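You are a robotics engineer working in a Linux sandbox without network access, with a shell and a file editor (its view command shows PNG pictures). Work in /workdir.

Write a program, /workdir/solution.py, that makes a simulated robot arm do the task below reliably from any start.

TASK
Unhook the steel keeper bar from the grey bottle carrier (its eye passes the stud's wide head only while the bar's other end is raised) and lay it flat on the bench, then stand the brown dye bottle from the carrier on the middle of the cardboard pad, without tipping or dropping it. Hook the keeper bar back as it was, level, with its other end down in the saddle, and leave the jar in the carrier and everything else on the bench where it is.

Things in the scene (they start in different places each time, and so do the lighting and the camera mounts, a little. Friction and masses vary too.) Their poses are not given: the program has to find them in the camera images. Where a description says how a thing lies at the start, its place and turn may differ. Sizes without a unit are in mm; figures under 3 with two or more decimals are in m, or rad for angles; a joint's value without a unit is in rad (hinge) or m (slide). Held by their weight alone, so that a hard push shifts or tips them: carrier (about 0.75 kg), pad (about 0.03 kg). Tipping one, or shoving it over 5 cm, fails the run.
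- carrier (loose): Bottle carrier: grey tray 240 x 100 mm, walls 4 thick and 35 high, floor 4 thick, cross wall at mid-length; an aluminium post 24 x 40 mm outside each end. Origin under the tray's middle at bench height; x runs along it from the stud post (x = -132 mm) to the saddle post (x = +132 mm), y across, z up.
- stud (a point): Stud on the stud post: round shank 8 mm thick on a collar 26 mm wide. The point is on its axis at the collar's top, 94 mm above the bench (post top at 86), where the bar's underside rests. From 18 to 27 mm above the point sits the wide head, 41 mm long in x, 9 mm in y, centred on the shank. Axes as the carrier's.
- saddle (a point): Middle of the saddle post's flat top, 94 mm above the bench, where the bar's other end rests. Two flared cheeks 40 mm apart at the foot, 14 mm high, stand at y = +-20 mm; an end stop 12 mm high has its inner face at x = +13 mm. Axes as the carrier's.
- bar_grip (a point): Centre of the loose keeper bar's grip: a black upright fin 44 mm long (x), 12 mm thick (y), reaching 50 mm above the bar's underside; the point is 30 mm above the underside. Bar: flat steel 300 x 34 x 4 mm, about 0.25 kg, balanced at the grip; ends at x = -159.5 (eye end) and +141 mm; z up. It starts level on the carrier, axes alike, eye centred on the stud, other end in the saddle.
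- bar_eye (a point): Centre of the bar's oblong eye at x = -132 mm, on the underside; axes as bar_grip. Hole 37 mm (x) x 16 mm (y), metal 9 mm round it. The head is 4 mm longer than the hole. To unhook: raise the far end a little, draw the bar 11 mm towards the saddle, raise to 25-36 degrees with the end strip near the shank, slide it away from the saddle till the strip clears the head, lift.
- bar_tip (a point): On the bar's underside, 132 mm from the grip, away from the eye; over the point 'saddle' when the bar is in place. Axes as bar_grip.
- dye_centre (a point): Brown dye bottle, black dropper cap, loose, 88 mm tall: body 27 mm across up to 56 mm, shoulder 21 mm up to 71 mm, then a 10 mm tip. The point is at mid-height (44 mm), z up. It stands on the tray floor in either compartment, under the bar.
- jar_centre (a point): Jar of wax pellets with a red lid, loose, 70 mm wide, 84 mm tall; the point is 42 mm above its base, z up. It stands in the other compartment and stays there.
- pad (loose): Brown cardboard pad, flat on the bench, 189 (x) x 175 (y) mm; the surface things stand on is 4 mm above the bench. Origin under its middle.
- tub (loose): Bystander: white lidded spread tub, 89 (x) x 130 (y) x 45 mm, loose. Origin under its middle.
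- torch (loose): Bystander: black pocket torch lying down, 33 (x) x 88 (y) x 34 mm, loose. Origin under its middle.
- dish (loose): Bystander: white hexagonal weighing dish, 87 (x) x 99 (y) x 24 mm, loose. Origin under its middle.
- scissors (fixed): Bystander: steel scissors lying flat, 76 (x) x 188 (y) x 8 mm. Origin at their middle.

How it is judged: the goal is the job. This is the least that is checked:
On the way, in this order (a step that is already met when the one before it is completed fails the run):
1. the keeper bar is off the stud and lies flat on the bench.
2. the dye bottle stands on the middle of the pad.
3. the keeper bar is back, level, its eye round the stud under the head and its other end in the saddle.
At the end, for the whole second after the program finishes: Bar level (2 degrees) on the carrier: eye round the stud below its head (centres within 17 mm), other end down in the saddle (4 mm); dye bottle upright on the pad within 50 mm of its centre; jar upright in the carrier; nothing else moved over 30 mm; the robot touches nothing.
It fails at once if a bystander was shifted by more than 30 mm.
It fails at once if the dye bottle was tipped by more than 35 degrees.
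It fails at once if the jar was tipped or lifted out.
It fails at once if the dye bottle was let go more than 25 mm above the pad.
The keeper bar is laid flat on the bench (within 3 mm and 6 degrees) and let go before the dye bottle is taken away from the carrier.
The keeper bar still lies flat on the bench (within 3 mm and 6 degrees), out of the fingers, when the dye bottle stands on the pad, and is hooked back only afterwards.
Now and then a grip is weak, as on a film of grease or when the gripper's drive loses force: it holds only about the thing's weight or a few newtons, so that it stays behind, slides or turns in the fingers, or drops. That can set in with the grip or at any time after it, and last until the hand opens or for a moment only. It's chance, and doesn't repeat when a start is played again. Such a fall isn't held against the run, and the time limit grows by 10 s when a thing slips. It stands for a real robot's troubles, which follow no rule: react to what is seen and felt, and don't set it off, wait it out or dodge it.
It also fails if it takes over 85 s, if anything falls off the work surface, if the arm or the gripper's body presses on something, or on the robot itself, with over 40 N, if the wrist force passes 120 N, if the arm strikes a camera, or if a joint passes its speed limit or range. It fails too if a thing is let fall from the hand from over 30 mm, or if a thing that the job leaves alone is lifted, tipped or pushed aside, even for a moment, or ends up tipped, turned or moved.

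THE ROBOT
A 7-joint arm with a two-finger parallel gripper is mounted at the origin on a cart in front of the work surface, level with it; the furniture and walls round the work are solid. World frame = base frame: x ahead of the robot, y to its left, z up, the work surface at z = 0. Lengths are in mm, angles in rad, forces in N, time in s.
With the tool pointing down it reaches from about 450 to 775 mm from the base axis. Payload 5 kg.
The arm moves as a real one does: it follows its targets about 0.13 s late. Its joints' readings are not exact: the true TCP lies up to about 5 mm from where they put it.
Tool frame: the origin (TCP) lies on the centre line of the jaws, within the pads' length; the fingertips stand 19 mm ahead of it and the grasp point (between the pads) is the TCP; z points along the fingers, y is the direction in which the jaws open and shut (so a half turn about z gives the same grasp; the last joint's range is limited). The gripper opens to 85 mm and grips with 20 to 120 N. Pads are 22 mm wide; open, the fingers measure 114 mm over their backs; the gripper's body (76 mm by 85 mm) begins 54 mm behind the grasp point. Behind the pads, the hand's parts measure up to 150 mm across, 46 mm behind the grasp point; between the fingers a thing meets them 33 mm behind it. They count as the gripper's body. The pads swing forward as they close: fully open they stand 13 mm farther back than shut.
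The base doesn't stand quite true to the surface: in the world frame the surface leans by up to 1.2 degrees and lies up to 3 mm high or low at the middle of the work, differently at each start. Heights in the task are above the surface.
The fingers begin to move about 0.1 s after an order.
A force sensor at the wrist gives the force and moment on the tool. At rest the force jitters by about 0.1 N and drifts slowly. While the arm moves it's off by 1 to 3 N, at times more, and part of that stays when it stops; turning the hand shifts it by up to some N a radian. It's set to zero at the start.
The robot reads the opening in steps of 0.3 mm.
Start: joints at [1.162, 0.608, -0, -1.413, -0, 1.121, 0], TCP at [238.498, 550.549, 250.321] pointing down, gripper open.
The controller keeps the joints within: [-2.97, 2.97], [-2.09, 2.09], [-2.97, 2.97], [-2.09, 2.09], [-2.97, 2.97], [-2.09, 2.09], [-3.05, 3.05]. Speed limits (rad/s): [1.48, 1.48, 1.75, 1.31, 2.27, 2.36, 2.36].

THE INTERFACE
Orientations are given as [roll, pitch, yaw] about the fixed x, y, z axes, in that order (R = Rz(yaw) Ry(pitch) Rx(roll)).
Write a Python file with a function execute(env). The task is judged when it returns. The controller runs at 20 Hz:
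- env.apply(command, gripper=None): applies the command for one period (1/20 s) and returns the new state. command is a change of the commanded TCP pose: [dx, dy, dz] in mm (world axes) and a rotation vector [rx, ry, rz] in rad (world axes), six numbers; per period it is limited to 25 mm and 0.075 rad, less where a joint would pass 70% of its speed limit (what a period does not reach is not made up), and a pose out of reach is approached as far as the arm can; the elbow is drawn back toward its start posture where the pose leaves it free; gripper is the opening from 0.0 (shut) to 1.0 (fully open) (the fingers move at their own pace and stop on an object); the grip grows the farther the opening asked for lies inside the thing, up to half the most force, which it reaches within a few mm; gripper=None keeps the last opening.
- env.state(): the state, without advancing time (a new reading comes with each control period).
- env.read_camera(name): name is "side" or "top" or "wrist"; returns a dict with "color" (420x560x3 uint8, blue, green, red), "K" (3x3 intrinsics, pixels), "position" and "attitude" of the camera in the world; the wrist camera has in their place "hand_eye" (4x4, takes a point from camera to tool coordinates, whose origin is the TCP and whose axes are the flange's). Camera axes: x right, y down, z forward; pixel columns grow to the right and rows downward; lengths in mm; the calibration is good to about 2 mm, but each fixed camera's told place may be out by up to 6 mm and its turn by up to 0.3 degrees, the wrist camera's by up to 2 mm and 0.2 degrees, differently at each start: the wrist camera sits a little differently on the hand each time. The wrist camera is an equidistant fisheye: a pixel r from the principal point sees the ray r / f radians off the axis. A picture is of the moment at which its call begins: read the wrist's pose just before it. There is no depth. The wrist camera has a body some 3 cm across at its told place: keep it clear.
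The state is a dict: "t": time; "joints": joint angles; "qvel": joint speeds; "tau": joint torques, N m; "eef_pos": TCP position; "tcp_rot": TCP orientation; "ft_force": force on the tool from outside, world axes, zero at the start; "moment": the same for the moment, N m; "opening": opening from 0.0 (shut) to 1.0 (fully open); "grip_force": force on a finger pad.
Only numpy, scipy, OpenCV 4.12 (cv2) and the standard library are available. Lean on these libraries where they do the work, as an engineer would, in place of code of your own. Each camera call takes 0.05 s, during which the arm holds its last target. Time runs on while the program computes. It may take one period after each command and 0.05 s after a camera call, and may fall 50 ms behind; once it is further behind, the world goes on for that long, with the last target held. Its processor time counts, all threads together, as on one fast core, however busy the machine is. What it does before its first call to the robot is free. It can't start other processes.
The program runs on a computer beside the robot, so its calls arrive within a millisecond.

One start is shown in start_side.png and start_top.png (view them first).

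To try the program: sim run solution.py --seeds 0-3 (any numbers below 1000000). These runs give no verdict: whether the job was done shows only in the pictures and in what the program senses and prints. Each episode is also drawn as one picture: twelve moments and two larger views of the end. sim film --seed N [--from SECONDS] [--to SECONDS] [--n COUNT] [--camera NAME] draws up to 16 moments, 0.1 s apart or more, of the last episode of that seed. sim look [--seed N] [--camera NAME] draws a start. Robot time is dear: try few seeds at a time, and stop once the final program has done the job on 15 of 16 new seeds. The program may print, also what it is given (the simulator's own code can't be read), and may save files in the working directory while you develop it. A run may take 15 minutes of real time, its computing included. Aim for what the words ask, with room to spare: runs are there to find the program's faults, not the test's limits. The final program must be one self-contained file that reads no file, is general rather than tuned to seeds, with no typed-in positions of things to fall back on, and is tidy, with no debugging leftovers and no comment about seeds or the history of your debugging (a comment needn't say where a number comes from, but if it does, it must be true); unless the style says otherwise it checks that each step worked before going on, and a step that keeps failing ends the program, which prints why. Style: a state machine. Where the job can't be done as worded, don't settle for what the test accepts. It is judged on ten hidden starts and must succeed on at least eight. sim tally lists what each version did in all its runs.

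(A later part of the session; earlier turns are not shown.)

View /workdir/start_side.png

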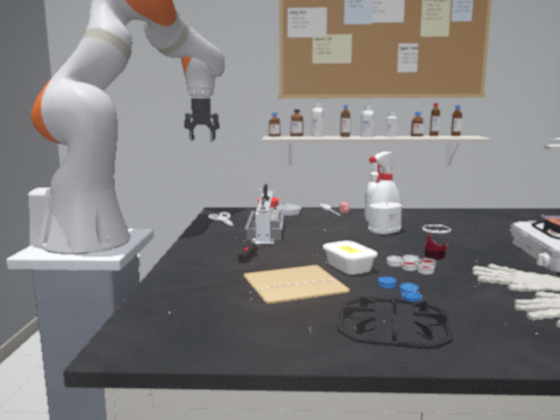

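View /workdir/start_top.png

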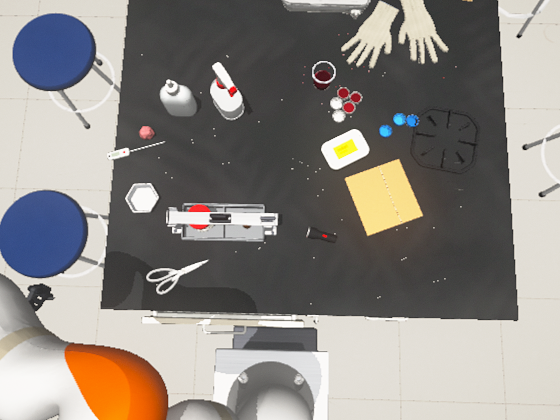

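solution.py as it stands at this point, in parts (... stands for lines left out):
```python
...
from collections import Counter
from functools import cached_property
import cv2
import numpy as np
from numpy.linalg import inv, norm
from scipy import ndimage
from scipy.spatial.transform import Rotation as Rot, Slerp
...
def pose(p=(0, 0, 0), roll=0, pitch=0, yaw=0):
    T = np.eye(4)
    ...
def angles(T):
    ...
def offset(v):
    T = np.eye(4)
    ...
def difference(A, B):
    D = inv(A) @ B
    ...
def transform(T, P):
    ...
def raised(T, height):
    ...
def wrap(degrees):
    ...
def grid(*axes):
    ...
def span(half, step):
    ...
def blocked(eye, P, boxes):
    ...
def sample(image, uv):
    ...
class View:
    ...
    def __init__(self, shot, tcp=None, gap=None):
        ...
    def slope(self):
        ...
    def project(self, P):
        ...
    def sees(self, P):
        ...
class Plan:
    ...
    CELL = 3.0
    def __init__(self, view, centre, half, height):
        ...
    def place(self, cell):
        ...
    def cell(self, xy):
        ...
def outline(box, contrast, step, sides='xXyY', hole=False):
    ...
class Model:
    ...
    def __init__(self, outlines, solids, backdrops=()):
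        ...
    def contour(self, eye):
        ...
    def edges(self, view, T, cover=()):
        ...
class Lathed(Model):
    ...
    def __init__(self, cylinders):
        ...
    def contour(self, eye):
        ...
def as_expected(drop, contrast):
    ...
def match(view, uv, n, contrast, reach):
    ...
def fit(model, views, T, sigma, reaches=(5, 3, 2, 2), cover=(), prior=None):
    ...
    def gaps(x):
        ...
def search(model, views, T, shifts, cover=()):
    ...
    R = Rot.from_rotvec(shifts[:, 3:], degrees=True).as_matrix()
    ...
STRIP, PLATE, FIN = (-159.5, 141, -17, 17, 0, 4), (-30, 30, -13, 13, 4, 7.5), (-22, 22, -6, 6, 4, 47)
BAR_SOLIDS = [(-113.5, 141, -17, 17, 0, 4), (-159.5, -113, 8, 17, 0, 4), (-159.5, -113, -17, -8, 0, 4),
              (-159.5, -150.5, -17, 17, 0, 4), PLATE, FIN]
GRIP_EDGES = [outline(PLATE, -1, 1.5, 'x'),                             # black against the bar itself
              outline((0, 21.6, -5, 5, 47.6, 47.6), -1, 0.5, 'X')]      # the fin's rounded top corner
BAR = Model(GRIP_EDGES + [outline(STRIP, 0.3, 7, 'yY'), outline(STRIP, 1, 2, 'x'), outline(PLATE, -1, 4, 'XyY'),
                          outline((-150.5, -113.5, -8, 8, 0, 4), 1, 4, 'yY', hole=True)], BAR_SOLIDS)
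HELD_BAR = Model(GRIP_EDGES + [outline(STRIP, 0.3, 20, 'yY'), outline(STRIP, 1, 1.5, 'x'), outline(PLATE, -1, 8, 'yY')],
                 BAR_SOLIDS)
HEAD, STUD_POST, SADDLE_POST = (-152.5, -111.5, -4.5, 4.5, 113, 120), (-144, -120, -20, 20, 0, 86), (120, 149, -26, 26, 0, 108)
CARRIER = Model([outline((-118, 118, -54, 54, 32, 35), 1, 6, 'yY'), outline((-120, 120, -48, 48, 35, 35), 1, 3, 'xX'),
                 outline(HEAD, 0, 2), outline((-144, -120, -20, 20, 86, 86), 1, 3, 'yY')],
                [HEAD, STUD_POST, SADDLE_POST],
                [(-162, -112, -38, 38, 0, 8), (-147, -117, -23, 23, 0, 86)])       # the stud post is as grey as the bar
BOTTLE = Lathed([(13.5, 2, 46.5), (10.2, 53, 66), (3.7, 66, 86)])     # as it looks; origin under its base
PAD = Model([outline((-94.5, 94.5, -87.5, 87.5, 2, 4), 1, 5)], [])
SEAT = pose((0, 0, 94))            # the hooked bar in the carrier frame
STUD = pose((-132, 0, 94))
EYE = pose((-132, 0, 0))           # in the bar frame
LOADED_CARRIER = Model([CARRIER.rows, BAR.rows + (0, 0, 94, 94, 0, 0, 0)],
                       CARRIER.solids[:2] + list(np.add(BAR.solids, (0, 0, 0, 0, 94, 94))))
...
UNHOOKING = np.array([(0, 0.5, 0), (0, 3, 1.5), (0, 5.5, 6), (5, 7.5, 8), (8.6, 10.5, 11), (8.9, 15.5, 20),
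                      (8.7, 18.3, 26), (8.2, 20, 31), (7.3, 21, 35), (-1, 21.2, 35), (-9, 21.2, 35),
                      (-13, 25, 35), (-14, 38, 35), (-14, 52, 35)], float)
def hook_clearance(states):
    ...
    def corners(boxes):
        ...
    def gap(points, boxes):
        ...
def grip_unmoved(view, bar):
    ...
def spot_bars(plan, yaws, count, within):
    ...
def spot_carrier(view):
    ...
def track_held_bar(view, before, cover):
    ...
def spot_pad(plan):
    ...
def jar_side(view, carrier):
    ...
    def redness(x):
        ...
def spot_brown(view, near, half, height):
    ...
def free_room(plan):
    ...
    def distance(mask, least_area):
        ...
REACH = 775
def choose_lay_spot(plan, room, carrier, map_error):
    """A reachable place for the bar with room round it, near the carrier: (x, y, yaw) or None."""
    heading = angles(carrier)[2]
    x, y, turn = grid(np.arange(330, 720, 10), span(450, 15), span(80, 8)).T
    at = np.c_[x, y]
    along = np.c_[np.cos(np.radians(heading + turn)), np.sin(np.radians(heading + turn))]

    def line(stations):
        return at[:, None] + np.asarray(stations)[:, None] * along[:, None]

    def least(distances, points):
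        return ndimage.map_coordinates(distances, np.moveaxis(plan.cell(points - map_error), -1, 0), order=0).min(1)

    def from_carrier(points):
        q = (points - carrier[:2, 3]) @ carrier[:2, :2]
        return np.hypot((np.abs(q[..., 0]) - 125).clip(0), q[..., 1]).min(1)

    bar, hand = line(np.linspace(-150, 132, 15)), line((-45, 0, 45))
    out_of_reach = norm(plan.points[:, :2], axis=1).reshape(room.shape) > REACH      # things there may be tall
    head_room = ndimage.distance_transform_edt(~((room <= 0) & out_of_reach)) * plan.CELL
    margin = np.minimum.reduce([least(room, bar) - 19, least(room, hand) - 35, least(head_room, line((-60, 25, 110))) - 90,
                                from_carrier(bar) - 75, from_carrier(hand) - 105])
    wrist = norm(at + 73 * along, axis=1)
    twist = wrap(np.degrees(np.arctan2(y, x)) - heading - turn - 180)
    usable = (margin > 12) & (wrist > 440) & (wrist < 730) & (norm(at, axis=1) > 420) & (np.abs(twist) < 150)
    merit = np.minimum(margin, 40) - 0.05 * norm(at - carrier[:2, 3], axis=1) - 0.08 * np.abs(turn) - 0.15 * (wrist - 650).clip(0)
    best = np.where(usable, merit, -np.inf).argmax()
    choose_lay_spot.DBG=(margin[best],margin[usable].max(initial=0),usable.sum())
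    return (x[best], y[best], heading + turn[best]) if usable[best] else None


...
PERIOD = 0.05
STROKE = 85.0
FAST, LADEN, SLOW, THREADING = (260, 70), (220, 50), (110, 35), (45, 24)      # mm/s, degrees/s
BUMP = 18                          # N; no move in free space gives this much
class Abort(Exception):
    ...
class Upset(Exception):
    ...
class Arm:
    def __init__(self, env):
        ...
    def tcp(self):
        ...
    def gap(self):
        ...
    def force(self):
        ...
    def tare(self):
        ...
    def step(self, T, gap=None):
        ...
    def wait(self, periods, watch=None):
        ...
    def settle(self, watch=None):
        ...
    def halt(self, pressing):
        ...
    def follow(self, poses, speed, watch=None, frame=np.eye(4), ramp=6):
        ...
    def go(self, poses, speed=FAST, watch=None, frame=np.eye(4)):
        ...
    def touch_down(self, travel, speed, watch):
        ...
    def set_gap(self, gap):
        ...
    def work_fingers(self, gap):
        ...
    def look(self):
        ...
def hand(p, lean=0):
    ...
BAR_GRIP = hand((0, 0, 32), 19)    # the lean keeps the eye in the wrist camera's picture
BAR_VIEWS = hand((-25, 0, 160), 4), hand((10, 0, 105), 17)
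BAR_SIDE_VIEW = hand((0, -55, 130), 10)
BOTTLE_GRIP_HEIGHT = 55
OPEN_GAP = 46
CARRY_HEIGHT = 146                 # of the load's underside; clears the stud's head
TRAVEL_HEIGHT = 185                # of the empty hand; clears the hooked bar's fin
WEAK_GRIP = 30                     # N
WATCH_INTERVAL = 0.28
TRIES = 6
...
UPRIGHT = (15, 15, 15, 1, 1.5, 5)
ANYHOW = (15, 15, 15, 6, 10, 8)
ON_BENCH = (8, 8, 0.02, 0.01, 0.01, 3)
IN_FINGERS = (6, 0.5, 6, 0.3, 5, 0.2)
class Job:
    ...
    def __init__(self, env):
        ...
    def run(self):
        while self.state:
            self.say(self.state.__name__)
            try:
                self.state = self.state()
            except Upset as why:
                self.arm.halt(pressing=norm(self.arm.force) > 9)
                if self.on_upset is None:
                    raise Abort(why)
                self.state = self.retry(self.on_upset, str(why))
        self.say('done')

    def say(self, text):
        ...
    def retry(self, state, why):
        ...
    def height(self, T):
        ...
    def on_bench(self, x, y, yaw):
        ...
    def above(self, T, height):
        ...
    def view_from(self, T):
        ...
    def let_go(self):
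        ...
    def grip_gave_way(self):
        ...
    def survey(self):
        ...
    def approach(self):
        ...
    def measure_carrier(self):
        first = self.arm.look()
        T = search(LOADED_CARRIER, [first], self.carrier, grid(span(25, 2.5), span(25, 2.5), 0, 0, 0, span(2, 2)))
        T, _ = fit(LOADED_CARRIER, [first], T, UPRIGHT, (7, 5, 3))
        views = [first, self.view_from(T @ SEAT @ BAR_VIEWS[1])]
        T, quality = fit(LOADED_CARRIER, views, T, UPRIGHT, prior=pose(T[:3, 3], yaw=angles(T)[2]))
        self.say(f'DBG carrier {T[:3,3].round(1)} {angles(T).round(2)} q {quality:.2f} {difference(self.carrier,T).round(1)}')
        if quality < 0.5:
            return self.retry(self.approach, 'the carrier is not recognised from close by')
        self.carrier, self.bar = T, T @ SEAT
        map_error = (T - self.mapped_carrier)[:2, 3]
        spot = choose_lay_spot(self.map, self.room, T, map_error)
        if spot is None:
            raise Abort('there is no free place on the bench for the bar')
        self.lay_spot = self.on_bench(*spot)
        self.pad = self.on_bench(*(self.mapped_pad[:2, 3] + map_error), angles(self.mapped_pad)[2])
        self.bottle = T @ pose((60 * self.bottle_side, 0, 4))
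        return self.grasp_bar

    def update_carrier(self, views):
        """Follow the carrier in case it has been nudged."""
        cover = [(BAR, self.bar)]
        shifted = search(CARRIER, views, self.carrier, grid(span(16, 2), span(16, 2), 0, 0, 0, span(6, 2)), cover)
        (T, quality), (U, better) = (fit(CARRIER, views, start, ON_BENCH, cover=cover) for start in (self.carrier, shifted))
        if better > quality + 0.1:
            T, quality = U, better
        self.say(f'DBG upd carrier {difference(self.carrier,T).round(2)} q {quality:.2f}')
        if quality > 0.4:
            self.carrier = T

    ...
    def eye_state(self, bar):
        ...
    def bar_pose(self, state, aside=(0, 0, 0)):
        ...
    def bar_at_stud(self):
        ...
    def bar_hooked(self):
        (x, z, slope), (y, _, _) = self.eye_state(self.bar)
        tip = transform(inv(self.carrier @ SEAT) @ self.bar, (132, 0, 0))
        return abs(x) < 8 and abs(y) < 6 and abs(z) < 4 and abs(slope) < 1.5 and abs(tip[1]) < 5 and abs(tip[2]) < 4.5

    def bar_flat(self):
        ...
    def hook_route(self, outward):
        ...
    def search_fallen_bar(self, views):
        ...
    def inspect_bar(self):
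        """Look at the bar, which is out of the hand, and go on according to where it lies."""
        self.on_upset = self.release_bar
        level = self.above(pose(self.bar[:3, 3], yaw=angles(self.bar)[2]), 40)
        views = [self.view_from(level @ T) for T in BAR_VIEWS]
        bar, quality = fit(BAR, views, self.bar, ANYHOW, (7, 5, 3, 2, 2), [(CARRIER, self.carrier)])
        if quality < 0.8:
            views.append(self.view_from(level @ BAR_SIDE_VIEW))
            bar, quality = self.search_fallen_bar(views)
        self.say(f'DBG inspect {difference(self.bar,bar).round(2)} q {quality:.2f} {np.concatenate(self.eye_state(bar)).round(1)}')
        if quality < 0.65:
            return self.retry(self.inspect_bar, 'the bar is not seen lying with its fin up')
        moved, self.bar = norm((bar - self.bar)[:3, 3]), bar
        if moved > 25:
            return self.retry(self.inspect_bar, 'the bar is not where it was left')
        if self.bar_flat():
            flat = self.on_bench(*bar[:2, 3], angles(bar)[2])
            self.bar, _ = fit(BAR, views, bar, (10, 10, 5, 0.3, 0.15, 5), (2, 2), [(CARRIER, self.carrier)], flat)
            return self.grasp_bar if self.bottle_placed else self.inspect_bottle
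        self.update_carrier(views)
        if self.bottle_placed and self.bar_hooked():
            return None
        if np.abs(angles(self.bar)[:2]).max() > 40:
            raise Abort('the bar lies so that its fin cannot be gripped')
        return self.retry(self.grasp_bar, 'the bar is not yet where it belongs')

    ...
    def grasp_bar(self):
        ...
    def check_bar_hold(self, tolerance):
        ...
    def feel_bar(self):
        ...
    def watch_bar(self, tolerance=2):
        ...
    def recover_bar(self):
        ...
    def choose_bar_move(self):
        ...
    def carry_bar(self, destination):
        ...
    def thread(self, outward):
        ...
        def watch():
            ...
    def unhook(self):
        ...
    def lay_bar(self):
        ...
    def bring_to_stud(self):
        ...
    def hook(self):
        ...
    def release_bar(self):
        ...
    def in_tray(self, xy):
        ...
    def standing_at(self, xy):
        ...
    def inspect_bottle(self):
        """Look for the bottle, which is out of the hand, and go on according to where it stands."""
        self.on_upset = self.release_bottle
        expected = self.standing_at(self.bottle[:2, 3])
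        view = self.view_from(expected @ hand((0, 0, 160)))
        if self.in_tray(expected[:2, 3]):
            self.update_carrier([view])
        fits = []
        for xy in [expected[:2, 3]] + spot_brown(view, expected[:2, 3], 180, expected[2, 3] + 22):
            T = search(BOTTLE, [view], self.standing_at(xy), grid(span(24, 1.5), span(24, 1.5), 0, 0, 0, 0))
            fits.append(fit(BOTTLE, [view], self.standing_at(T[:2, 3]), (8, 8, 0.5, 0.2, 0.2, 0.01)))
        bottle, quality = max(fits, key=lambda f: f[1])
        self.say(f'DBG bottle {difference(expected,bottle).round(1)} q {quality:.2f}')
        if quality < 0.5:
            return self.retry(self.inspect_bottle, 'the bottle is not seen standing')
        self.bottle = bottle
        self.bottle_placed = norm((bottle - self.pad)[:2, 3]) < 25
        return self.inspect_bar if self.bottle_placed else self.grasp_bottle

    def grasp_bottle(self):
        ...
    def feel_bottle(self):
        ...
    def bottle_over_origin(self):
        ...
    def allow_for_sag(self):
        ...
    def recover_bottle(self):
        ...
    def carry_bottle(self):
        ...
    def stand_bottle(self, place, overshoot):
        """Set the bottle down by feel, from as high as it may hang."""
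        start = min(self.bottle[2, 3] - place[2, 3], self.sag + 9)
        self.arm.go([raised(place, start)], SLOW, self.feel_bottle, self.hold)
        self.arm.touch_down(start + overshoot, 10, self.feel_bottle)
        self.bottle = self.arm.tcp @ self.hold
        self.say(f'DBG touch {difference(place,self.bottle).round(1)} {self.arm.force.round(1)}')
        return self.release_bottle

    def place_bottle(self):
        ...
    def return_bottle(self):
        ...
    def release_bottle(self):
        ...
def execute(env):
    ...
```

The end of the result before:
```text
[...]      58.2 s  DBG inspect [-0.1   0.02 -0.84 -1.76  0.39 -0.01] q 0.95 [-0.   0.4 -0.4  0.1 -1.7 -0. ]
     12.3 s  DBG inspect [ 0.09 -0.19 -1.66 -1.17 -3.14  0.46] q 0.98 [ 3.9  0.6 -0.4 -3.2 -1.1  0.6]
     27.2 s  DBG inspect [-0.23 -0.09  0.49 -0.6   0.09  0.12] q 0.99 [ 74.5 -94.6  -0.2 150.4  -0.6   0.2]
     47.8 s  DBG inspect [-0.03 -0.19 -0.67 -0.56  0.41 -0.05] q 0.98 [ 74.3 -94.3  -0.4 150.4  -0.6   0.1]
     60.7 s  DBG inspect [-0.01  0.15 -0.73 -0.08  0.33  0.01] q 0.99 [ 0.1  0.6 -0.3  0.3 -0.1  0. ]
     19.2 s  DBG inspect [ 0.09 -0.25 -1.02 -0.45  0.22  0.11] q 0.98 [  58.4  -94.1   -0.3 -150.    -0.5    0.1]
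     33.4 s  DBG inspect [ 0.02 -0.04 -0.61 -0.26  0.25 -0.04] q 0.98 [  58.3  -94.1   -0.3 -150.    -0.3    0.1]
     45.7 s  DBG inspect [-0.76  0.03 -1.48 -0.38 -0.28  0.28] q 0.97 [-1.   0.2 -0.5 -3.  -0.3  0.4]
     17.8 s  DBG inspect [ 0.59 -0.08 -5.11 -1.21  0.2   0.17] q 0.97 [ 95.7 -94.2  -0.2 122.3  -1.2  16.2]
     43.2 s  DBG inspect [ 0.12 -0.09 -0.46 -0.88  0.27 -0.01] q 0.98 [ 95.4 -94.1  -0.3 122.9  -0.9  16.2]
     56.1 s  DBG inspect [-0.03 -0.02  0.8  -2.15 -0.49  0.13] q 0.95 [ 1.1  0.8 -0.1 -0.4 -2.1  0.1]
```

```bash
cd /workdir; cat > t10.py <<'E'
from solution import *
import solution as S, glob, pickle
np.set_printoptions(suppress=True)
data=[]
for f in sorted(glob.glob('d/r_00*'))[:14]:
    L,Sh=pickle.load(open(f,'rb')); C,_=spot_carrier(View(Sh[0][2]))
    V=[View(c,pose(s['eef_pos'],*np.degrees(s['tcp_rot'])),s['opening']*85) for n,s,c in Sh[1:4]]
    T=search(LOADED_CARRIER,V[:1],C,grid(span(25,2.5),span(25,2.5),0,0,0,span(2,2))); T,_=fit(LOADED_CARRIER,V[:1],T,UPRIGHT,(7,5,3)); T,q=fit(LOADED_CARRIER,V[:2],T,UPRIGHT)
    data.append((T,V))
for pz in (5.5,6.5,7.5):
  for fz in (47,47.6,48.2):
    PL=(-30,30,-13,13,4,pz); GE=[outline(PL,-1,1.5,'x'),outline((0,21.6,-5,5,fz,fz),-1,.5,'X')]; sol=BAR_SOLIDS[:4]+[PL,(-22,22,-6,6,4,46)]
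    B=Model(GE+[outline(STRIP,.3,7,'yY'),outline(STRIP,1,2,'x'),outline(PL,-1,4,'XyY'),outline((-150.5,-113.5,-8,8,0,4),1,4,'yY',hole=True)],sol)
    H=Model(GE+[outline(STRIP,.3,20,'yY'),outline(STRIP,1,1.5,'x'),outline(PL,-1,8,'yY')],sol)
    LC=Model([CARRIER.rows,B.rows+(0,0,94,94,0,0,0)],LOADED_CARRIER.solids)
    a=[];b=[]
    for T,V in data:
        T,_=fit(LC,V[:2],T,UPRIGHT,(2,2)); cov=[(CARRIER,T)]
        a.append(difference(T@SEAT,fit(B,V[:2],T@SEAT,ANYHOW,cover=cov)[0])); b.append(difference(T@SEAT,fit(H,V[2:],T@SEAT,(6,3,6,.3,5,.2),cover=cov)[0]))
    print(pz,fz,np.mean(a,0)[[0,2,4]].round(2),np.std(a,0)[[2,4]].round(2),np.mean(b,0)[[0,2,4]].round(2),np.std(b,0)[[2,4]].round(2))
E
python3 t10.py
```

```bash
cd /workdir; sed -n '/^# --* the things/,$p' solution.py | sed -n '1,45p'; grep -n DBG solution.py | cut -c1-80; awk 'length>120{print FILENAME":"FNR": "length}' solution.py
```

```text
5.5 47 [ 0.01 -0.14  0.14] [0.34 0.17] [-0.01  0.28 -0.05] [0.42 0.17]
5.5 47.6 [ 0.02 -0.45  0.26] [0.36 0.18] [ 0.08 -0.85  0.48] [0.42 0.18]
5.5 48.2 [ 0.01 -0.77  0.38] [0.4 0.2] [ 0.17 -2.02  1.03] [0.39 0.17]
6.5 47 [ 0.01 -0.29  0.21] [0.34 0.17] [-0.    0.25 -0.03] [0.41 0.16]
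6.5 47.6 [ 0.02 -0.52  0.3 ] [0.37 0.19] [ 0.08 -0.84  0.48] [0.41 0.17]
6.5 48.2 [ 0.02 -0.81  0.4 ] [0.41 0.2 ] [ 0.16 -1.98  1.01] [0.39 0.17]
7.5 47 [ 0.03 -0.57  0.36] [0.3  0.16] [ 0.02  0.23 -0.  ] [0.41 0.16]
7.5 47.6 [ 0.03 -0.7   0.4 ] [0.3  0.16] [ 0.1  -0.83  0.5 ] [0.39 0.16]
7.5 48.2 [ 0.03 -0.91  0.46] [0.35 0.18] [ 0.17 -1.94  1.01] [0.37 0.16]
```

```text
# ---------------------------------------------------------------- the things
# Bar frame: on the underside below the grip. Carrier frame: as in the task.

STRIP, PLATE, FIN = (-159.5, 141, -17, 17, 0, 4), (-30, 30, -13, 13, 4, 7.5), (-22, 22, -6, 6, 4, 47)
BAR_SOLIDS = [(-113.5, 141, -17, 17, 0, 4), (-159.5, -113, 8, 17, 0, 4), (-159.5, -113, -17, -8, 0, 4),
              (-159.5, -150.5, -17, 17, 0, 4), PLATE, FIN]
GRIP_EDGES = [outline(PLATE, -1, 1.5, 'x'),                             # black against the bar itself
              outline((0, 21.6, -5, 5, 47.6, 47.6), -1, 0.5, 'X')]      # the fin's rounded top corner
BAR = Model(GRIP_EDGES + [outline(STRIP, 0.3, 7, 'yY'), outline(STRIP, 1, 2, 'x'), outline(PLATE, -1, 4, 'XyY'),
                          outline((-150.5, -113.5, -8, 8, 0, 4), 1, 4, 'yY', hole=True)], BAR_SOLIDS)
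HELD_BAR = Model(GRIP_EDGES + [outline(STRIP, 0.3, 20, 'yY'), outline(STRIP, 1, 1.5, 'x'), outline(PLATE, -1, 8, 'yY')],
                 BAR_SOLIDS)

HEAD, STUD_POST, SADDLE_POST = (-152.5, -111.5, -4.5, 4.5, 113, 120), (-144, -120, -20, 20, 0, 86), (120, 149, -26, 26, 0, 108)
CARRIER = Model([outline((-118, 118, -54, 54, 32, 35), 1, 6, 'yY'), outline((-120, 120, -48, 48, 35, 35), 1, 3, 'xX'),
                 outline(HEAD, 0, 2), outline((-144, -120, -20, 20, 86, 86), 1, 3, 'yY')],
                [HEAD, STUD_POST, SADDLE_POST],
                [(-162, -112, -38, 38, 0, 8), (-147, -117, -23, 23, 0, 86)])       # the stud post is as grey as the bar

BOTTLE = Lathed([(13.5, 2, 46.5), (10.2, 53, 66), (3.7, 66, 86)])     # as it looks; origin under its base
PAD = Model([outline((-94.5, 94.5, -87.5, 87.5, 2, 4), 1, 5)], [])

SEAT = pose((0, 0, 94))            # the hooked bar in the carrier frame
STUD = pose((-132, 0, 94))
EYE = pose((-132, 0, 0))           # in the bar frame
LOADED_CARRIER = Model([CARRIER.rows, BAR.rows + (0, 0, 94, 94, 0, 0, 0)],
                       CARRIER.solids[:2] + list(np.add(BAR.solids, (0, 0, 0, 0, 94, 94))))

# The eye's way off the stud, midway between what it could touch: x, z from the stud, and the bar's slope.
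UNHOOKING = np.array([(0, 0.5, 0), (0, 3, 1.5), (0, 5.5, 6), (5, 7.5, 8), (8.6, 10.5, 11), (8.9, 15.5, 20),
                      (8.7, 18.3, 26), (8.2, 20, 31), (7.3, 21, 35), (-1, 21.2, 35), (-9, 21.2, 35),
                      (-13, 25, 35), (-14, 38, 35), (-14, 52, 35)], float)


def hook_clearance(states):
    """Least gap in the side view between bar and stud or saddle, for rows of (x, z, slope)."""
    def corners(boxes):
        return np.array([complex(x, z) for x0, x1, z0, z1 in boxes for x in (x0, x1) for z in (z0, z1)])

    def gap(points, boxes):
        x0, x1, z0, z1 = np.transpose(boxes)
        x, z = points.real[..., None], points.imag[..., None]
        dx, dz = np.maximum(x0 - x, x - x1), np.maximum(z0 - z, z - z1)
        return (np.hypot(dx.clip(0), dz.clip(0)) + np.maximum(dx, dz).clip(max=0)).min((-1, -2))

474:    choose_lay_spot.DBG=(margin[best],margin[usable].max(initial=0),usable.s
583:            print('DBG miss', miss.round(2))
592:                print('DBG felt')
708:        if self.weak_for==1: self.say('DBG dip')
743:        self.say(f'DBG carrier {T[:3,3].round(1)} {angles(T).round(2)} q {qu
763:        self.say(f'DBG upd carrier {difference(self.carrier,T).round(2)} q {
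827:        self.say(f'DBG inspect {difference(self.bar,bar).round(2)} q {qualit
854:        self.say(f'DBG grasp gap {arm.gap:.1f} f {arm.state["grip_force"]:.1
872:        self.say(f'DBG hold {shift.round(1)} q {quality:.2f} eye {np.concate
953:        self.say(f'DBG touch {difference(self.lay_spot,self.bar).round(1)} {
997:        self.say(f'DBG bottle {difference(expected,bottle).round(1)} q {qual
1010:        self.say(f'DBG grasp gap {arm.gap:.1f} f {arm.state["grip_force"]:.
1062:        self.say(f'DBG touch {difference(place,self.bottle).round(1)} {self
1069:        self.say(f'DBG pad {difference(self.pad,T).round(1)} q {quality:.2f
solution.py:297: 127
solution.py:467: 123
solution.py:472: 130
solution.py:743: 126
solution.py:760: 124
solution.py:827: 131
solution.py:854: 189
solution.py:872: 195
```

```bash
cd /workdir; python3 - <<'E'
s=open('solution.py').read()
def rep(a,b,n=1):
    global s
    assert a in s,a
    s=s.replace(a,b)
rep("13, 4, 7.5), (-22, 22, -6, 6, 4, 47)","13, 4, 6), (-22, 22, -6, 6, 4, 46)")
rep("47.6, 47.6","47.1, 47.1")
rep("""        return abs(x) < 8 and abs(y) < 6 and abs(z) < 4 and abs(slope) < 1.5 and abs(tip[1]) < 5 and abs(tip[2]) < 4.5""",
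"""        eye_home = abs(x) < 8 and abs(y) < 6 and abs(z) < 4
        return eye_home and abs(slope) < 1.5 and abs(tip[1]) < 5 and -6 < tip[2] < 2.5""")
rep("""        if quality < 0.5:
            return self.retry(self.inspect_bottle""","""        if quality < 0.45:
            return self.retry(self.inspect_bottle""")
rep("start + overshoot, 10, self","start + overshoot, 16 if self.sag else 10, self")
rep("HEAD, STUD_POST, SADDLE_POST = (-152.5, -111.5, -4.5, 4.5, 113, 120), (-144, -120, -20, 20, 0, 86), (120, 149, -26, 26, 0, 108)","HEAD = (-152.5, -111.5, -4.5, 4.5, 113, 120)\nSTUD_POST, SADDLE_POST = (-144, -120, -20, 20, 0, 86), (120, 149, -26, 26, 0, 108)")
rep("""    margin = np.minimum.reduce([least(room, bar) - 19, least(room, hand) - 35, least(head_room, line((-60, 25, 110))) - 90,
                                from_carrier(bar) - 75, from_carrier(hand) - 105])""","""    margin = np.minimum.reduce([least(room, bar) - 19, from_carrier(bar) - 75,
                                least(room, hand) - 35, from_carrier(hand) - 105,
                                least(head_room, line((-60, 25, 110))) - 90])""")
rep("""    merit = np.minimum(margin, 40) - 0.05 * norm(at - carrier[:2, 3], axis=1) - 0.08 * np.abs(turn) - 0.15 * (wrist - 650).clip(0)
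""","""    effort = 0.05 * norm(at - carrier[:2, 3], axis=1) + 0.08 * np.abs(turn) + 0.15 * (wrist - 650).clip(0)
""")
rep("np.where(usable, merit, -np.inf)","np.where(usable, np.minimum(margin, 40) - effort, -np.inf)")
rep("""        (T, quality), (U, better) = (fit(CARRIER, views, start, ON_BENCH, cover=cover) for start in (self.carrier, shifted))
""","""        T, quality = fit(CARRIER, views, self.carrier, ON_BENCH, cover=cover)
        U, better = fit(CARRIER, views, shifted, ON_BENCH, cover=cover)
""")
rep("return self.retry(self.grasp_bar, 'the bar is not yet where it belongs')","return self.retry(self.grasp_bar, 'the bar has to be taken up again')")
rep("        self.say('done')\n","""        self.say('done')
""")
open('dbg_solution.py','w').write(s)
open('solution.py','w').write(''.join(l for l in s.splitlines(True) if 'DBG' not in l))
E
sed -n '/^def spot_bars/,$p' solution.py; python3 -m pyflakes solution.py 2>&1 | head
```

```text
def spot_bars(plan, yaws, count, within):
    """Centres and headings of the best matches for two bright arms with a black patch between them."""
    light = np.log(np.clip(plan.color[..., 1], 25, 190).astype(np.float32))
    middle, bench, scores = (len(light) - 1) / 2, float(np.median(light)), []
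    for yaw in yaws:
        M = cv2.getRotationMatrix2D((middle, middle), yaw, 1)
        turned = cv2.warpAffine(light, M, light.shape, flags=cv2.INTER_LINEAR | cv2.WARP_INVERSE_MAP, borderValue=bench)
        arm = cv2.blur(turned, (9, 27))
        ridge = 1.5 * arm - 0.25 * (np.roll(arm, 11, 1) + np.roll(arm, -11, 1))
        score = np.minimum(np.roll(ridge, 25, 0), np.roll(ridge, -25, 0)) - cv2.blur(turned, (5, 13))
        scores.append(cv2.warpAffine(score, M, light.shape))
    best, which, found = np.max(scores, 0), np.argmax(scores, 0), []
    best[np.hypot(plan.axis, plan.axis[:, None]) > within] = -9
    for _ in range(count):
        column, row = cv2.minMaxLoc(best)[3]
        found.append((plan.place((row, column)), yaws[which[row, column]]))
        cv2.circle(best, (column, row), 14, -9, -1)
    return found


def spot_carrier(view):
    """Rough pose of the carrier, with the bar on it, from the top camera, and the fit's quality."""
    patch, fits = grid(span(14, 2), span(6, 2), 108), []
    for xy, yaw in spot_bars(Plan(view, (550, 0), 450, 100), np.arange(0, 180, 4), 6, 380):
        T = pose((*xy, 0), yaw=yaw)
        ends = [sample(view.grey, view.project(transform(T, patch + (x, 0, 0)))).mean() for x in (-128, 128)]
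        if ends[0] > ends[1]:      # the eye with the stud in it is the darker end
            T = T @ pose(yaw=180)
        T = search(LOADED_CARRIER, [view], T, grid(span(9, 3), span(9, 3), 0, 0, 0, span(4, 2)))
        fits.append(fit(LOADED_CARRIER, [view], T, (10, 10, 0.1, 0.01, 0.01, 5), (3, 2, 2)))
    return max(fits, key=lambda f: f[1])


def track_held_bar(view, before, cover):
    """Pose of the bar after it has slid or turned in the fingers, and the fit's quality."""
    best = fit(HELD_BAR, [view], before, IN_FINGERS, cover=cover)
    for step in (1.5, 3, 4.5):
        if best[1] > 0.9:
            break
        for start in (before, best[0]):
            T = search(HELD_BAR, [view], start, grid(span(4, 0.7) * step - step, 0, span(4, 1) * step - 2 * step, 0,
                                                     span(4, 1) * step, 0), cover)
            T, _ = fit(HELD_BAR, [view], T, np.multiply(IN_FINGERS, (3, 1, 3, 1, 3, 1)), (8, 5, 3), cover)
            best = max(best, fit(HELD_BAR, [view], T, IN_FINGERS, (3, 2), cover), key=lambda f: f[1])
    return best


def spot_pad(plan):
    """Pose of the pad from its colour, or None."""
    mask = cv2.inRange(cv2.cvtColor(plan.color, cv2.COLOR_BGR2HSV), (10, 60, 110), (33, 215, 255))
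    mask = cv2.morphologyEx(mask, cv2.MORPH_CLOSE, np.ones((3, 3), np.uint8))
    mask = cv2.morphologyEx(mask, cv2.MORPH_OPEN, np.ones((5, 5), np.uint8))
    for contour in sorted(cv2.findContours(mask, cv2.RETR_EXTERNAL, cv2.CHAIN_APPROX_SIMPLE)[0],
                          key=cv2.contourArea, reverse=True):
        xy, size, yaw = cv2.minAreaRect(plan.place(contour[:, 0, ::-1]).astype(np.float32))
        if abs(max(size) - 189) < 25 and abs(min(size) - 175) < 25:
            return pose((*xy, 0), yaw=yaw + 90 * (size[1] > size[0]))
    return None


def jar_side(view, carrier):
    """+1 if the red lid is in the compartment at the saddle, -1 if in the one at the stud."""
    def redness(x):
        points = transform(carrier, grid(x + span(40, 4), span(40, 4), 88))
        color = sample(view.color, view.project(points)).astype(float)
        return (color[:, 2] - color[:, 1]).clip(0).sum()
    return 1 if redness(60) > redness(-60) else -1


def spot_brown(view, near, half, height):
    """Centres of the largest patches of the bottle's brown within a square."""
    plan = Plan(view, near, half, height)
    blue, green, red = cv2.split(plan.color.astype(np.float32))
    hue = (green - blue) / (red - blue + 1e-3)         # differences, since glare adds to all three colours
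    brown = (red - blue > 25) & (hue > 0.22) & (hue < 0.52) & view.sees(plan.points).reshape(red.shape)
    labels, _ = ndimage.label(brown, np.ones((3, 3)))
    areas = np.bincount(labels.ravel())[1:] * plan.CELL ** 2
    return [plan.place(ndimage.center_of_mass(labels == i + 1)) for i in np.argsort(-areas)[:3] if areas[i] > 60]


def free_room(plan):
    """Distance from each cell to the nearest thing on the dark bench."""
    grey = plan.color.max(2).astype(np.float32)
    bare = (np.abs(grey / np.median(grey[grey < 110]) - 1) < 0.3).astype(np.float32)
    ratio = grey * cv2.blur(bare, (41, 41)) / (cv2.blur(grey * bare, (41, 41)) + 1e-3)

    def distance(mask, least_area):
        labels, _ = ndimage.label(mask, np.ones((3, 3)))
        large = np.bincount(labels.ravel()) * plan.CELL ** 2 >= least_area
        return ndimage.distance_transform_edt(~(mask & large[labels])) * plan.CELL

    blue, green, red = cv2.split(plan.color.astype(np.float32))
    bright = distance((ratio > 1.5) | (grey > 140), 300)
    button = distance(red - np.maximum(blue, green) > 50, 25) - 30    # the torch shows by its red button
    dark = distance(cv2.blur(ratio, (3, 3)) < 0.8, 300) + 10                # may be only a shadow
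    return np.minimum.reduce([bright, button, dark]).astype(np.float32)


REACH = 775


def choose_lay_spot(plan, room, carrier, map_error):
    """A reachable place for the bar with room round it, near the carrier: (x, y, yaw) or None."""
    heading = angles(carrier)[2]
    x, y, turn = grid(np.arange(330, 720, 10), span(450, 15), span(80, 8)).T
    at = np.c_[x, y]
    along = np.c_[np.cos(np.radians(heading + turn)), np.sin(np.radians(heading + turn))]

    def line(stations):
        return at[:, None] + np.asarray(stations)[:, None] * along[:, None]

    def least(distances, points):
        return ndimage.map_coordinates(distances, np.moveaxis(plan.cell(points - map_error), -1, 0), order=0).min(1)

    def from_carrier(points):
        q = (points - carrier[:2, 3]) @ carrier[:2, :2]
        return np.hypot((np.abs(q[..., 0]) - 125).clip(0), q[..., 1]).min(1)

    bar, hand = line(np.linspace(-150, 132, 15)), line((-45, 0, 45))
    out_of_reach = norm(plan.points[:, :2], axis=1).reshape(room.shape) > REACH      # things there may be tall
    head_room = ndimage.distance_transform_edt(~((room <= 0) & out_of_reach)) * plan.CELL
    margin = np.minimum.reduce([least(room, bar) - 19, from_carrier(bar) - 75,
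                                least(room, hand) - 35, from_carrier(hand) - 105,
                                least(head_room, line((-60, 25, 110))) - 90])
    wrist = norm(at + 73 * along, axis=1)
    twist = wrap(np.degrees(np.arctan2(y, x)) - heading - turn - 180)
    usable = (margin > 12) & (wrist > 440) & (wrist < 730) & (norm(at, axis=1) > 420) & (np.abs(twist) < 150)
    effort = 0.05 * norm(at - carrier[:2, 3], axis=1) + 0.08 * np.abs(turn) + 0.15 * (wrist - 650).clip(0)
    best = np.where(usable, np.minimum(margin, 40) - effort, -np.inf).argmax()
    return (x[best], y[best], heading + turn[best]) if usable[best] else None


# ------------------------------------------------------------------- the arm

PERIOD = 0.05
STROKE = 85.0
FAST, LADEN, SLOW, THREADING = (260, 70), (220, 50), (110, 35), (45, 24)      # mm/s, degrees/s
BUMP = 18                          # N; no move in free space gives this much


class Abort(Exception):
    """The job cannot go on."""


class Upset(Exception):
    """Something went wrong during a move."""


class Arm:
    def __init__(self, env):
        self.env = env
        self.state = env.state()
        self.target = self.tcp
        self.zero = np.zeros(3)
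        self.at_rest = True

    @property
    def tcp(self):
        return pose(self.state['eef_pos'], *np.degrees(self.state['tcp_rot']))

    @property
    def gap(self):
        return self.state['opening'] * STROKE

    @property
    def force(self):
        return self.state['ft_force'] - self.zero

    def tare(self):
        self.zero = np.array(self.state['ft_force'])

    def step(self, T, gap=None):
        turn = Rot.from_matrix(T[:3, :3] @ self.target[:3, :3].T).as_rotvec()
        before = self.tcp
        self.state = self.env.apply(np.r_[T[:3, 3] - self.target[:3, 3], turn], None if gap is None else gap / STROKE)
        moved = difference(before, self.tcp)
        self.target, self.at_rest = T, norm(moved[:3]) < 0.15 and norm(moved[3:]) < 0.04

    def wait(self, periods, watch=None):
        for _ in range(periods):
            self.step(self.target)
            if watch:
                watch()

    def settle(self, watch=None):
        """Wait until the arm is at rest."""
        self.wait(3, watch)
        for _ in range(10):
            if self.at_rest:
                break
            self.wait(1, watch)

    def halt(self, pressing):
        """Stop short of the target, which runs ahead of the arm, and ease off any contact."""
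        there = self.tcp @ offset(difference(self.tcp, self.target) * (0 if pressing else 0.45))
        for _ in range(3):
            rest = difference(self.target, there)
            self.step(self.target @ offset(rest / max(1, norm(rest[:3]) / 12, norm(rest[3:]) / 3.5)))
        for _ in range(20):
            push = norm(self.force)
            if push < 7 and self.at_rest:
                break
            self.step(pose(self.force / push * 0.25) @ self.target if push > 7 else self.target)
        self.wait(1)
        self.target = self.tcp

    def follow(self, poses, speed, watch=None, frame=np.eye(4), ramp=6):
        """Lead a frame fixed to the tool through the poses, on arcs about the base and with rounded corners."""
        poses = np.array([self.target @ frame, *poses])
        legs = np.array([difference(a, b) for a, b in zip(poses, poses[1:])])
        durations = np.maximum(norm(legs[:, :3], axis=1) / speed[0], norm(legs[:, 3:], axis=1) / speed[1])
        knots = np.r_[0, np.cumsum(durations + 1e-4)]
        times = np.linspace(0, knots[-1], int(knots[-1] / PERIOD) + 2)
        x, y, z = poses[:, :3, 3].T
        radius, bearing, z = (np.interp(times, knots, c) for c in (np.hypot(x, y), np.arctan2(y, x), z))
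        places = np.c_[radius * np.cos(bearing), radius * np.sin(bearing), z]
        turns = Slerp(knots, Rot.from_matrix(poses[:, :3, :3]))(times).as_matrix()
        limit = BUMP + norm(self.force)
        for i in range(1, len(times) + ramp - 1):
            window = np.clip(np.arange(i - ramp + 1, i + 1), 0, len(times) - 1)
            T = np.eye(4)
            T[:3, :3] = Rot.from_matrix(turns[window]).mean().as_matrix()
            T[:3, 3] = places[window].mean(0)
            self.step(T @ inv(frame))
            if norm(self.force) > limit:
                raise Upset('the hand or its load bumped into something')
            if watch:
                watch()

    def go(self, poses, speed=FAST, watch=None, frame=np.eye(4)):
        """Move through free space and make up what the controller's limits took off."""
        for _ in range(3):
            self.follow(poses, speed, watch, frame)
            self.settle(watch)
            miss = difference(self.target, self.tcp)
            if norm(miss[:3]) < 0.7 and norm(miss[3:]) < 0.15:
                return
            self.target, poses = self.tcp, poses[-1:]

    def touch_down(self, travel, speed, watch):
        """Lower slowly until the load is felt to meet its support, or by the whole travel."""
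        start, rest = self.target, self.force[2]
        for depth in np.arange(0, travel + 0.15 * speed, speed * PERIOD):
            self.step(raised(start, -min(depth, travel)))
            if self.force[2] - rest > 3:
                return self.halt(pressing=True)
            watch()

    def set_gap(self, gap):
        self.step(self.target, gap)

    def work_fingers(self, gap):
        """Open or close, and wait until the fingers have stopped."""
        self.set_gap(gap)
        self.wait(3)
        for _ in range(30):
            before = self.gap
            self.wait(2)
            if abs(self.gap - before) < 0.4:
                break

    def look(self):
        self.state = self.env.state()
        tcp, gap = self.tcp, self.gap
        return View(self.env.read_camera('wrist'), tcp, gap)


# ------------------------------------------------------------------- the job

def hand(p, lean=0):
    """Tool pose in a thing's frame: jaws across it, camera on its -x side, body leaning to +x."""
    return pose(p, pitch=lean) @ pose(roll=180, yaw=180)


BAR_GRIP = hand((0, 0, 32), 19)    # the lean keeps the eye in the wrist camera's picture
BAR_VIEWS = hand((-25, 0, 160), 4), hand((10, 0, 105), 17)
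BAR_SIDE_VIEW = hand((0, -55, 130), 10)
BOTTLE_GRIP_HEIGHT = 55
OPEN_GAP = 46
CARRY_HEIGHT = 146                 # of the load's underside; clears the stud's head
TRAVEL_HEIGHT = 185                # of the empty hand; clears the hooked bar's fin
WEAK_GRIP = 30                     # N
WATCH_INTERVAL = 0.28
TRIES = 6

# How far each coordinate of a pose is expected to be off in a fit.
UPRIGHT = (15, 15, 15, 1, 1.5, 5)
ANYHOW = (15, 15, 15, 6, 10, 8)
ON_BENCH = (8, 8, 0.02, 0.01, 0.01, 3)
IN_FINGERS = (6, 0.5, 6, 0.3, 5, 0.2)


class Job:
    """State machine: every state is a method that returns the next state.

    A move that goes wrong raises Upset, and the machine goes on in the state self.on_upset.
    """

    def __init__(self, env):
        self.env, self.arm = env, Arm(env)
        self.failures = Counter()
        self.state, self.on_upset = self.survey, None
        self.bottle_placed = False
        self.carrier = self.pad = self.bar = self.bottle = None      # latest poses
        self.hold = self.seen = None       # the load in the tool frame: best estimate, and as one picture shows it
        self.slips = 0                     # since the last grasp; from two on the grip is not trusted
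        self.weak_for = 0                  # periods
        self.looked = 0.0

    def run(self):
        while self.state:
            self.say(self.state.__name__)
            try:
                self.state = self.state()
            except Upset as why:
                self.arm.halt(pressing=norm(self.arm.force) > 9)
                if self.on_upset is None:
                    raise Abort(why)
                self.state = self.retry(self.on_upset, str(why))
        self.say('done')

    def say(self, text):
        print(f"{self.arm.state['t']:5.1f} s  {text}")

    def retry(self, state, why):
        self.say(why)
        self.failures[why] += 1
        if self.failures[why] >= TRIES:
            raise Abort(why)
        return state

    def height(self, T):
        return transform(inv(self.carrier), T[:3, 3])[2]

    def on_bench(self, x, y, yaw):
        """Pose flat on the bench, whose plane is the carrier's underside."""
        local = transform(inv(self.carrier), (x, y, 0))
< truncated lines 338-421 >
... (y, roll, yaw)."""
        E = inv(self.carrier @ STUD) @ bar @ EYE
        roll, pitch, yaw = angles(E)
        return np.array([E[0, 3], E[2, 3], -pitch]), np.array([E[1, 3], roll, yaw])

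    def bar_pose(self, state, aside=(0, 0, 0)):
        (x, z, slope), (y, roll, yaw) = state, aside
        return self.carrier @ STUD @ pose((x, y, z), roll, -slope, yaw) @ inv(EYE)

    def bar_at_stud(self):
        (x, z, _), (y, _, _) = self.eye_state(self.bar)
        return abs(x) < 30 and abs(y) < 12 and -10 < z < 48

    def bar_hooked(self):
        (x, z, slope), (y, _, _) = self.eye_state(self.bar)
        tip = transform(inv(self.carrier @ SEAT) @ self.bar, (132, 0, 0))
        eye_home = abs(x) < 8 and abs(y) < 6 and abs(z) < 4
        return eye_home and abs(slope) < 1.5 and abs(tip[1]) < 5 and -6 < tip[2] < 2.5

    def bar_flat(self):
        T = inv(self.carrier) @ self.bar
        roll, pitch, _ = angles(T)
        return abs(T[2, 3]) < 7 and abs(pitch) < 2 and abs(roll) < 5

    def hook_route(self, outward):
        """Bar poses that join the unhooking way with the least rubbing and follow it out or in."""
        state, aside = self.eye_state(self.bar)
        costs = []
        for point in UNHOOKING:
            rubbing = np.exp(-hook_clearance(np.linspace(state, point, 30))).mean()
            costs.append(norm((point - state) * (1, 1, 0.6)) * (0.1 + rubbing))
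        if abs(aside[2]) > 1.5:        # lift the far end over the cheeks before swinging it into line
            costs[:2] = np.inf, np.inf
        k = int(np.argmin(costs))
        rest = UNHOOKING[k:] if outward else UNHOOKING[k::-1]
        return [self.bar_pose(rest[0], aside)] + [self.bar_pose(point) for point in rest]

    def search_fallen_bar(self, views):
        """Best fit among the ways the bar may have come to lie: on the stud, or anywhere near where it was."""
        starts = [self.bar_pose((0, z, slope), (0, 0, yaw))
                  for z, slope in ((0, 0), (0, 3), (27, -6), (16, 20)) for yaw in (0, -7, 7)]
        for height, pitches in ((0, (0,)), (50, (-20, 20)), (95, (-12, 0, 12))):
            plan = Plan(views[0], self.bar[:2, 3], 240, self.carrier[2, 3] + height + 5)
            for xy, yaw in spot_bars(plan, angles(self.bar)[2] + span(48, 4), 2, 130):
                starts += [raised(self.on_bench(*xy, yaw), height) @ pose(pitch=pitch) for pitch in pitches]
        shifts = grid(span(12, 3), span(9, 3), span(8, 8), 0, 0, span(3, 1.5))
        fits = [fit(BAR, views, search(BAR, views, T, shifts), ANYHOW, (9, 6, 4, 3, 2)) for T in starts]
        return fit(BAR, views, max(fits, key=lambda f: f[1])[0], ANYHOW)

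    def inspect_bar(self):
        """Look at the bar, which is out of the hand, and go on according to where it lies."""
        self.on_upset = self.release_bar
        level = self.above(pose(self.bar[:3, 3], yaw=angles(self.bar)[2]), 40)
        views = [self.view_from(level @ T) for T in BAR_VIEWS]
        bar, quality = fit(BAR, views, self.bar, ANYHOW, (7, 5, 3, 2, 2), [(CARRIER, self.carrier)])
        if quality < 0.8:
            views.append(self.view_from(level @ BAR_SIDE_VIEW))
            bar, quality = self.search_fallen_bar(views)
        if quality < 0.65:
            return self.retry(self.inspect_bar, 'the bar is not seen lying with its fin up')
        moved, self.bar = norm((bar - self.bar)[:3, 3]), bar
        if moved > 25:
            return self.retry(self.inspect_bar, 'the bar is not where it was left')
        if self.bar_flat():
            flat = self.on_bench(*bar[:2, 3], angles(bar)[2])
            self.bar, _ = fit(BAR, views, bar, (10, 10, 5, 0.3, 0.15, 5), (2, 2), [(CARRIER, self.carrier)], flat)
            return self.grasp_bar if self.bottle_placed else self.inspect_bottle
        self.update_carrier(views)
        if self.bottle_placed and self.bar_hooked():
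            return None
        if np.abs(angles(self.bar)[:2]).max() > 40:
            raise Abort('the bar lies so that its fin cannot be gripped')
        return self.retry(self.grasp_bar, 'the bar has to be taken up again')

    # -- the bar: moving it

    def grasp_bar(self):
        arm, grip, cover = self.arm, self.bar @ BAR_GRIP, [(CARRIER, self.carrier)]
        self.on_upset = self.release_bar
        arm.go([grip @ pose((0, 0, -50)), grip], SLOW)
        arm.work_fingers(0)
        view = arm.look()
        held, _ = fit(BAR, [view], self.bar, (0.5, 3, 0.3, 1, 0.1, 2), (7, 4, 2, 2), cover)
        seen, quality = fit(HELD_BAR, [view], held, IN_FINGERS, (4, 2, 2), cover)
        if abs(arm.gap - 12) > 4 or quality < 0.4 or arm.state['grip_force'] < WEAK_GRIP:
            return self.retry(self.release_bar, 'no firm grip on the bar')
        if abs(difference(held, seen)[4]) > 1.5:       # the fingers turned it as they closed
            held = seen
        self.hold, self.seen = inv(view.tcp) @ held, inv(view.tcp) @ seen
        self.slips, self.looked, self.on_upset = 0, arm.state['t'], self.recover_bar
        return self.choose_bar_move

    def check_bar_hold(self, tolerance):
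        """Measure the bar in the fingers; returns a complaint if it has shifted."""
        view, cover = self.arm.look(), [(CARRIER, self.carrier)]
        self.looked = self.arm.state['t']
        before = view.tcp @ self.seen
        if grip_unmoved(view, before):
            return None
        now, quality = track_held_bar(view, before, cover)
        shift = difference(before, now)
        if quality < 0.7:
            return 'the bar is not seen in the fingers' if self.slips < 2 else None
        if max(norm(shift[:3]), norm((now @ EYE - before @ EYE)[:3, 3])) > tolerance:
            self.hold, self.seen = self.hold @ offset(shift), self.seen @ offset(shift)
            self.bar = view.tcp @ self.hold
            return 'the bar shifted in the fingers'
        return None

    def feel_bar(self):
        if self.arm.gap < 7:
            raise Upset('the bar left the fingers')
        self.bar = self.arm.tcp @ self.hold
        if self.grip_gave_way() and self.choose_bar_move() != self.state:
            raise Upset('turning back with the bar')

    def watch_bar(self, tolerance=2):
        self.feel_bar()
        complaint = self.arm.state['t'] - self.looked > WATCH_INTERVAL and self.check_bar_hold(tolerance)
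        if complaint:
            self.slips += 1
            raise Upset(complaint)

    def recover_bar(self):
        """After an upset: go on with the bar as it now sits, or let go of it if it is down."""
        if self.arm.gap < 7:
            return self.release_bar
        self.check_bar_hold(1)
        self.bar = self.arm.tcp @ self.hold
        (_, z, slope), _ = self.eye_state(self.bar)
        nearly_seated = self.bar_at_stud() and z < 8 and slope < 4
        if self.slips >= 2 and (nearly_seated or self.bar_flat()):
            return self.release_bar
        if self.bar_at_stud():
            self.update_carrier([self.arm.look()])
        return self.choose_bar_move

    def choose_bar_move(self):
        """Head for where the bar belongs or, with a failing grip, for the nearest support."""
        self.bar = self.arm.tcp @ self.hold
        to_carrier = self.bottle_placed
        if self.slips >= 2:
            to_carrier = self.bar_at_stud() and (self.bottle_placed or self.eye_state(self.bar)[0][1] < 30)
        if self.bar_at_stud():
            return self.hook if to_carrier else self.unhook
        return self.bring_to_stud if to_carrier else self.lay_bar

    def carry_bar(self, destination):
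        """Carry the bar, level and over everything, to the destination."""
        route = [destination]
        if norm((destination - self.bar)[:2, 3]) > 25 or abs(wrap(angles(destination)[2] - angles(self.bar)[2])) > 8:
            level = pose(self.bar[:3, 3], yaw=angles(self.bar)[2])
            route = [self.above(T, CARRY_HEIGHT + 10) for T in (level, destination)] + route
            if self.height(self.bar) < CARRY_HEIGHT:
                route.insert(0, self.above(self.bar, CARRY_HEIGHT))
        if self.bar_flat():
            self.arm.follow([raised(self.bar, 10)], THREADING, self.watch_bar, self.hold, ramp=2)
        self.arm.go(route, LADEN, lambda: self.watch_bar(12), self.hold)
        self.check_bar_hold(1.5)

    def thread(self, outward):
        """Lead the eye off or onto the stud, watching the grip and the force."""
        arm, rest = self.arm, self.arm.force

        def watch():
            self.watch_bar()
            if norm(arm.force) > min(norm(rest), 8) + 9:
                raise Upset('the bar caught on the carrier')

        arm.follow(self.hook_route(outward), THREADING, watch, self.hold, ramp=3)
        arm.settle(self.feel_bar)

    def unhook(self):
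        self.thread(outward=True)
        return self.choose_bar_move

    def lay_bar(self):
        self.carry_bar(raised(self.lay_spot, 18))
        self.arm.go([raised(self.lay_spot, 4)], THREADING, self.feel_bar, self.hold)
        self.arm.touch_down(8, 6, self.feel_bar)
        self.bar = self.arm.tcp @ self.hold
        return self.release_bar

    def bring_to_stud(self):
        self.carry_bar(self.bar_pose(UNHOOKING[-1] + (0, 4, 0)))
        self.update_carrier([self.arm.look()])
        self.arm.go([self.bar_pose(UNHOOKING[-1])], SLOW, self.watch_bar, self.hold)
        return self.hook

    def hook(self):
        self.thread(outward=False)
        return self.release_bar

    def release_bar(self):
        self.on_upset = self.release_bar
        self.let_go()
        return self.inspect_bar

    # -- the bottle

    def in_tray(self, xy):
        x, y, _ = transform(inv(self.carrier), (*xy, 0))
        return abs(x) < 120 and abs(y) < 50

    def standing_at(self, xy):
        """Pose of the bottle standing on whatever is at this place."""
        heading = angles(self.carrier)[2]
        x, y, _ = transform(inv(self.pad), (*xy, 0))
        if abs(x) < 95 and abs(y) < 88:
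            return self.pad @ pose((x, y, 4), yaw=heading - angles(self.pad)[2])
        return raised(self.on_bench(*xy, heading), 4 * self.in_tray(xy))

    def inspect_bottle(self):
        """Look for the bottle, which is out of the hand, and go on according to where it stands."""
        self.on_upset = self.release_bottle
        expected = self.standing_at(self.bottle[:2, 3])
        view = self.view_from(expected @ hand((0, 0, 160)))
        if self.in_tray(expected[:2, 3]):
            self.update_carrier([view])
        fits = []
        for xy in [expected[:2, 3]] + spot_brown(view, expected[:2, 3], 180, expected[2, 3] + 22):
            T = search(BOTTLE, [view], self.standing_at(xy), grid(span(24, 1.5), span(24, 1.5), 0, 0, 0, 0))
            fits.append(fit(BOTTLE, [view], self.standing_at(T[:2, 3]), (8, 8, 0.5, 0.2, 0.2, 0.01)))
        bottle, quality = max(fits, key=lambda f: f[1])
        if quality < 0.45:
            return self.retry(self.inspect_bottle, 'the bottle is not seen standing')
        self.bottle = bottle
        self.bottle_placed = norm((bottle - self.pad)[:2, 3]) < 25
        return self.inspect_bar if self.bottle_placed else self.grasp_bottle

    def grasp_bottle(self):
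        arm = self.arm
        lean = -10 * np.sign(transform(inv(self.carrier), self.bottle[:3, 3])[0])      # away from the nearer post
        grip = self.bottle @ hand((0, 0, BOTTLE_GRIP_HEIGHT), lean * self.in_tray(self.bottle[:2, 3]))
        arm.go([self.above(grip, 150), raised(grip, 45), grip], SLOW)
        arm.work_fingers(0)
        if not 21 < arm.gap < 30 or arm.state['grip_force'] < WEAK_GRIP:
            return self.retry(self.release_bottle, 'no firm grip on the bottle')
        self.bottle_origin, self.hold = self.bottle, inv(arm.tcp) @ self.bottle
        self.slips, self.sag, self.held_gap, self.on_upset = 0, 0, arm.gap, self.recover_bottle
        arm.follow([raised(self.bottle, 15)], THREADING, self.feel_bottle, self.hold, ramp=2)
        return self.carry_bottle

    def feel_bottle(self):
        """The bottle narrows upwards, so the fingers close further when it slides down."""
        if self.arm.gap < 5:
            raise Upset('the bottle left the fingers')
        self.bottle = self.arm.tcp @ self.hold
        if self.grip_gave_way() and self.bottle_over_origin():
            raise Upset('turning back with the bottle')
        if self.weak_for:
            self.allow_for_sag()
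        if self.arm.gap < self.held_gap - 1.4:
            raise Upset('the bottle slid in the fingers')

    def bottle_over_origin(self):
        return norm((self.bottle - self.bottle_origin)[:2, 3]) < 12

    def allow_for_sag(self):
        """The bottle may have slid until the fingertips are at the top of the part they hold."""
        part_top = 56 if self.arm.gap > 22 else 71 if self.arm.gap > 14 else 88
        self.sag = max(self.sag, part_top - (BOTTLE_GRIP_HEIGHT - 19))

    def recover_bottle(self):
        """After an upset: make for the nearest support."""
        if self.arm.gap < 5:
            return self.release_bottle
        self.allow_for_sag()
        self.held_gap = min(self.arm.gap, self.held_gap)
        self.bottle = self.arm.tcp @ self.hold
        return self.return_bottle if self.bottle_over_origin() else self.carry_bottle

    def carry_bottle(self):
        goal = raised(self.standing_at(self.pad[:2, 3]), 25 + self.sag)
        if norm((goal - self.bottle)[:2, 3]) > 25:
            route = [self.above(T, CARRY_HEIGHT + self.sag) for T in (self.bottle, goal)]
            self.arm.go(route + [goal], LADEN, self.feel_bottle, self.hold)
        elif self.bottle[2, 3] > goal[2, 3]:
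            self.arm.go([goal], SLOW, self.feel_bottle, self.hold)
        return self.place_bottle

    def stand_bottle(self, place, overshoot):
        """Set the bottle down by feel, from as high as it may hang."""
        start = min(self.bottle[2, 3] - place[2, 3], self.sag + 9)
        self.arm.go([raised(place, start)], SLOW, self.feel_bottle, self.hold)
        self.arm.touch_down(start + overshoot, 16 if self.sag else 10, self.feel_bottle)
        self.bottle = self.arm.tcp @ self.hold
        return self.release_bottle

    def place_bottle(self):
        view, cover = self.arm.look(), [(BOTTLE, self.bottle)]
        T = search(PAD, [view], self.pad, grid(span(20, 2.5), span(20, 2.5), 0, 0, 0, span(3, 3)), cover)
        T, quality = fit(PAD, [view], T, (10, 10, 5, 0.3, 0.3, 5), (7, 5, 3, 2), cover)
        if quality > 0.6 and abs(T[2, 3] - self.pad[2, 3]) < 10:
            self.pad = T
        return self.stand_bottle(self.standing_at(self.pad[:2, 3]), 3)

    def return_bottle(self):
        return self.stand_bottle(self.bottle_origin, 0.5)

    def release_bottle(self):
        self.on_upset = self.release_bottle
        self.let_go()
        return self.inspect_bottle


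def execute(env):
    try:
        Job(env).run()
    except Abort as why:
        print(f'Stopped: {why}')
```

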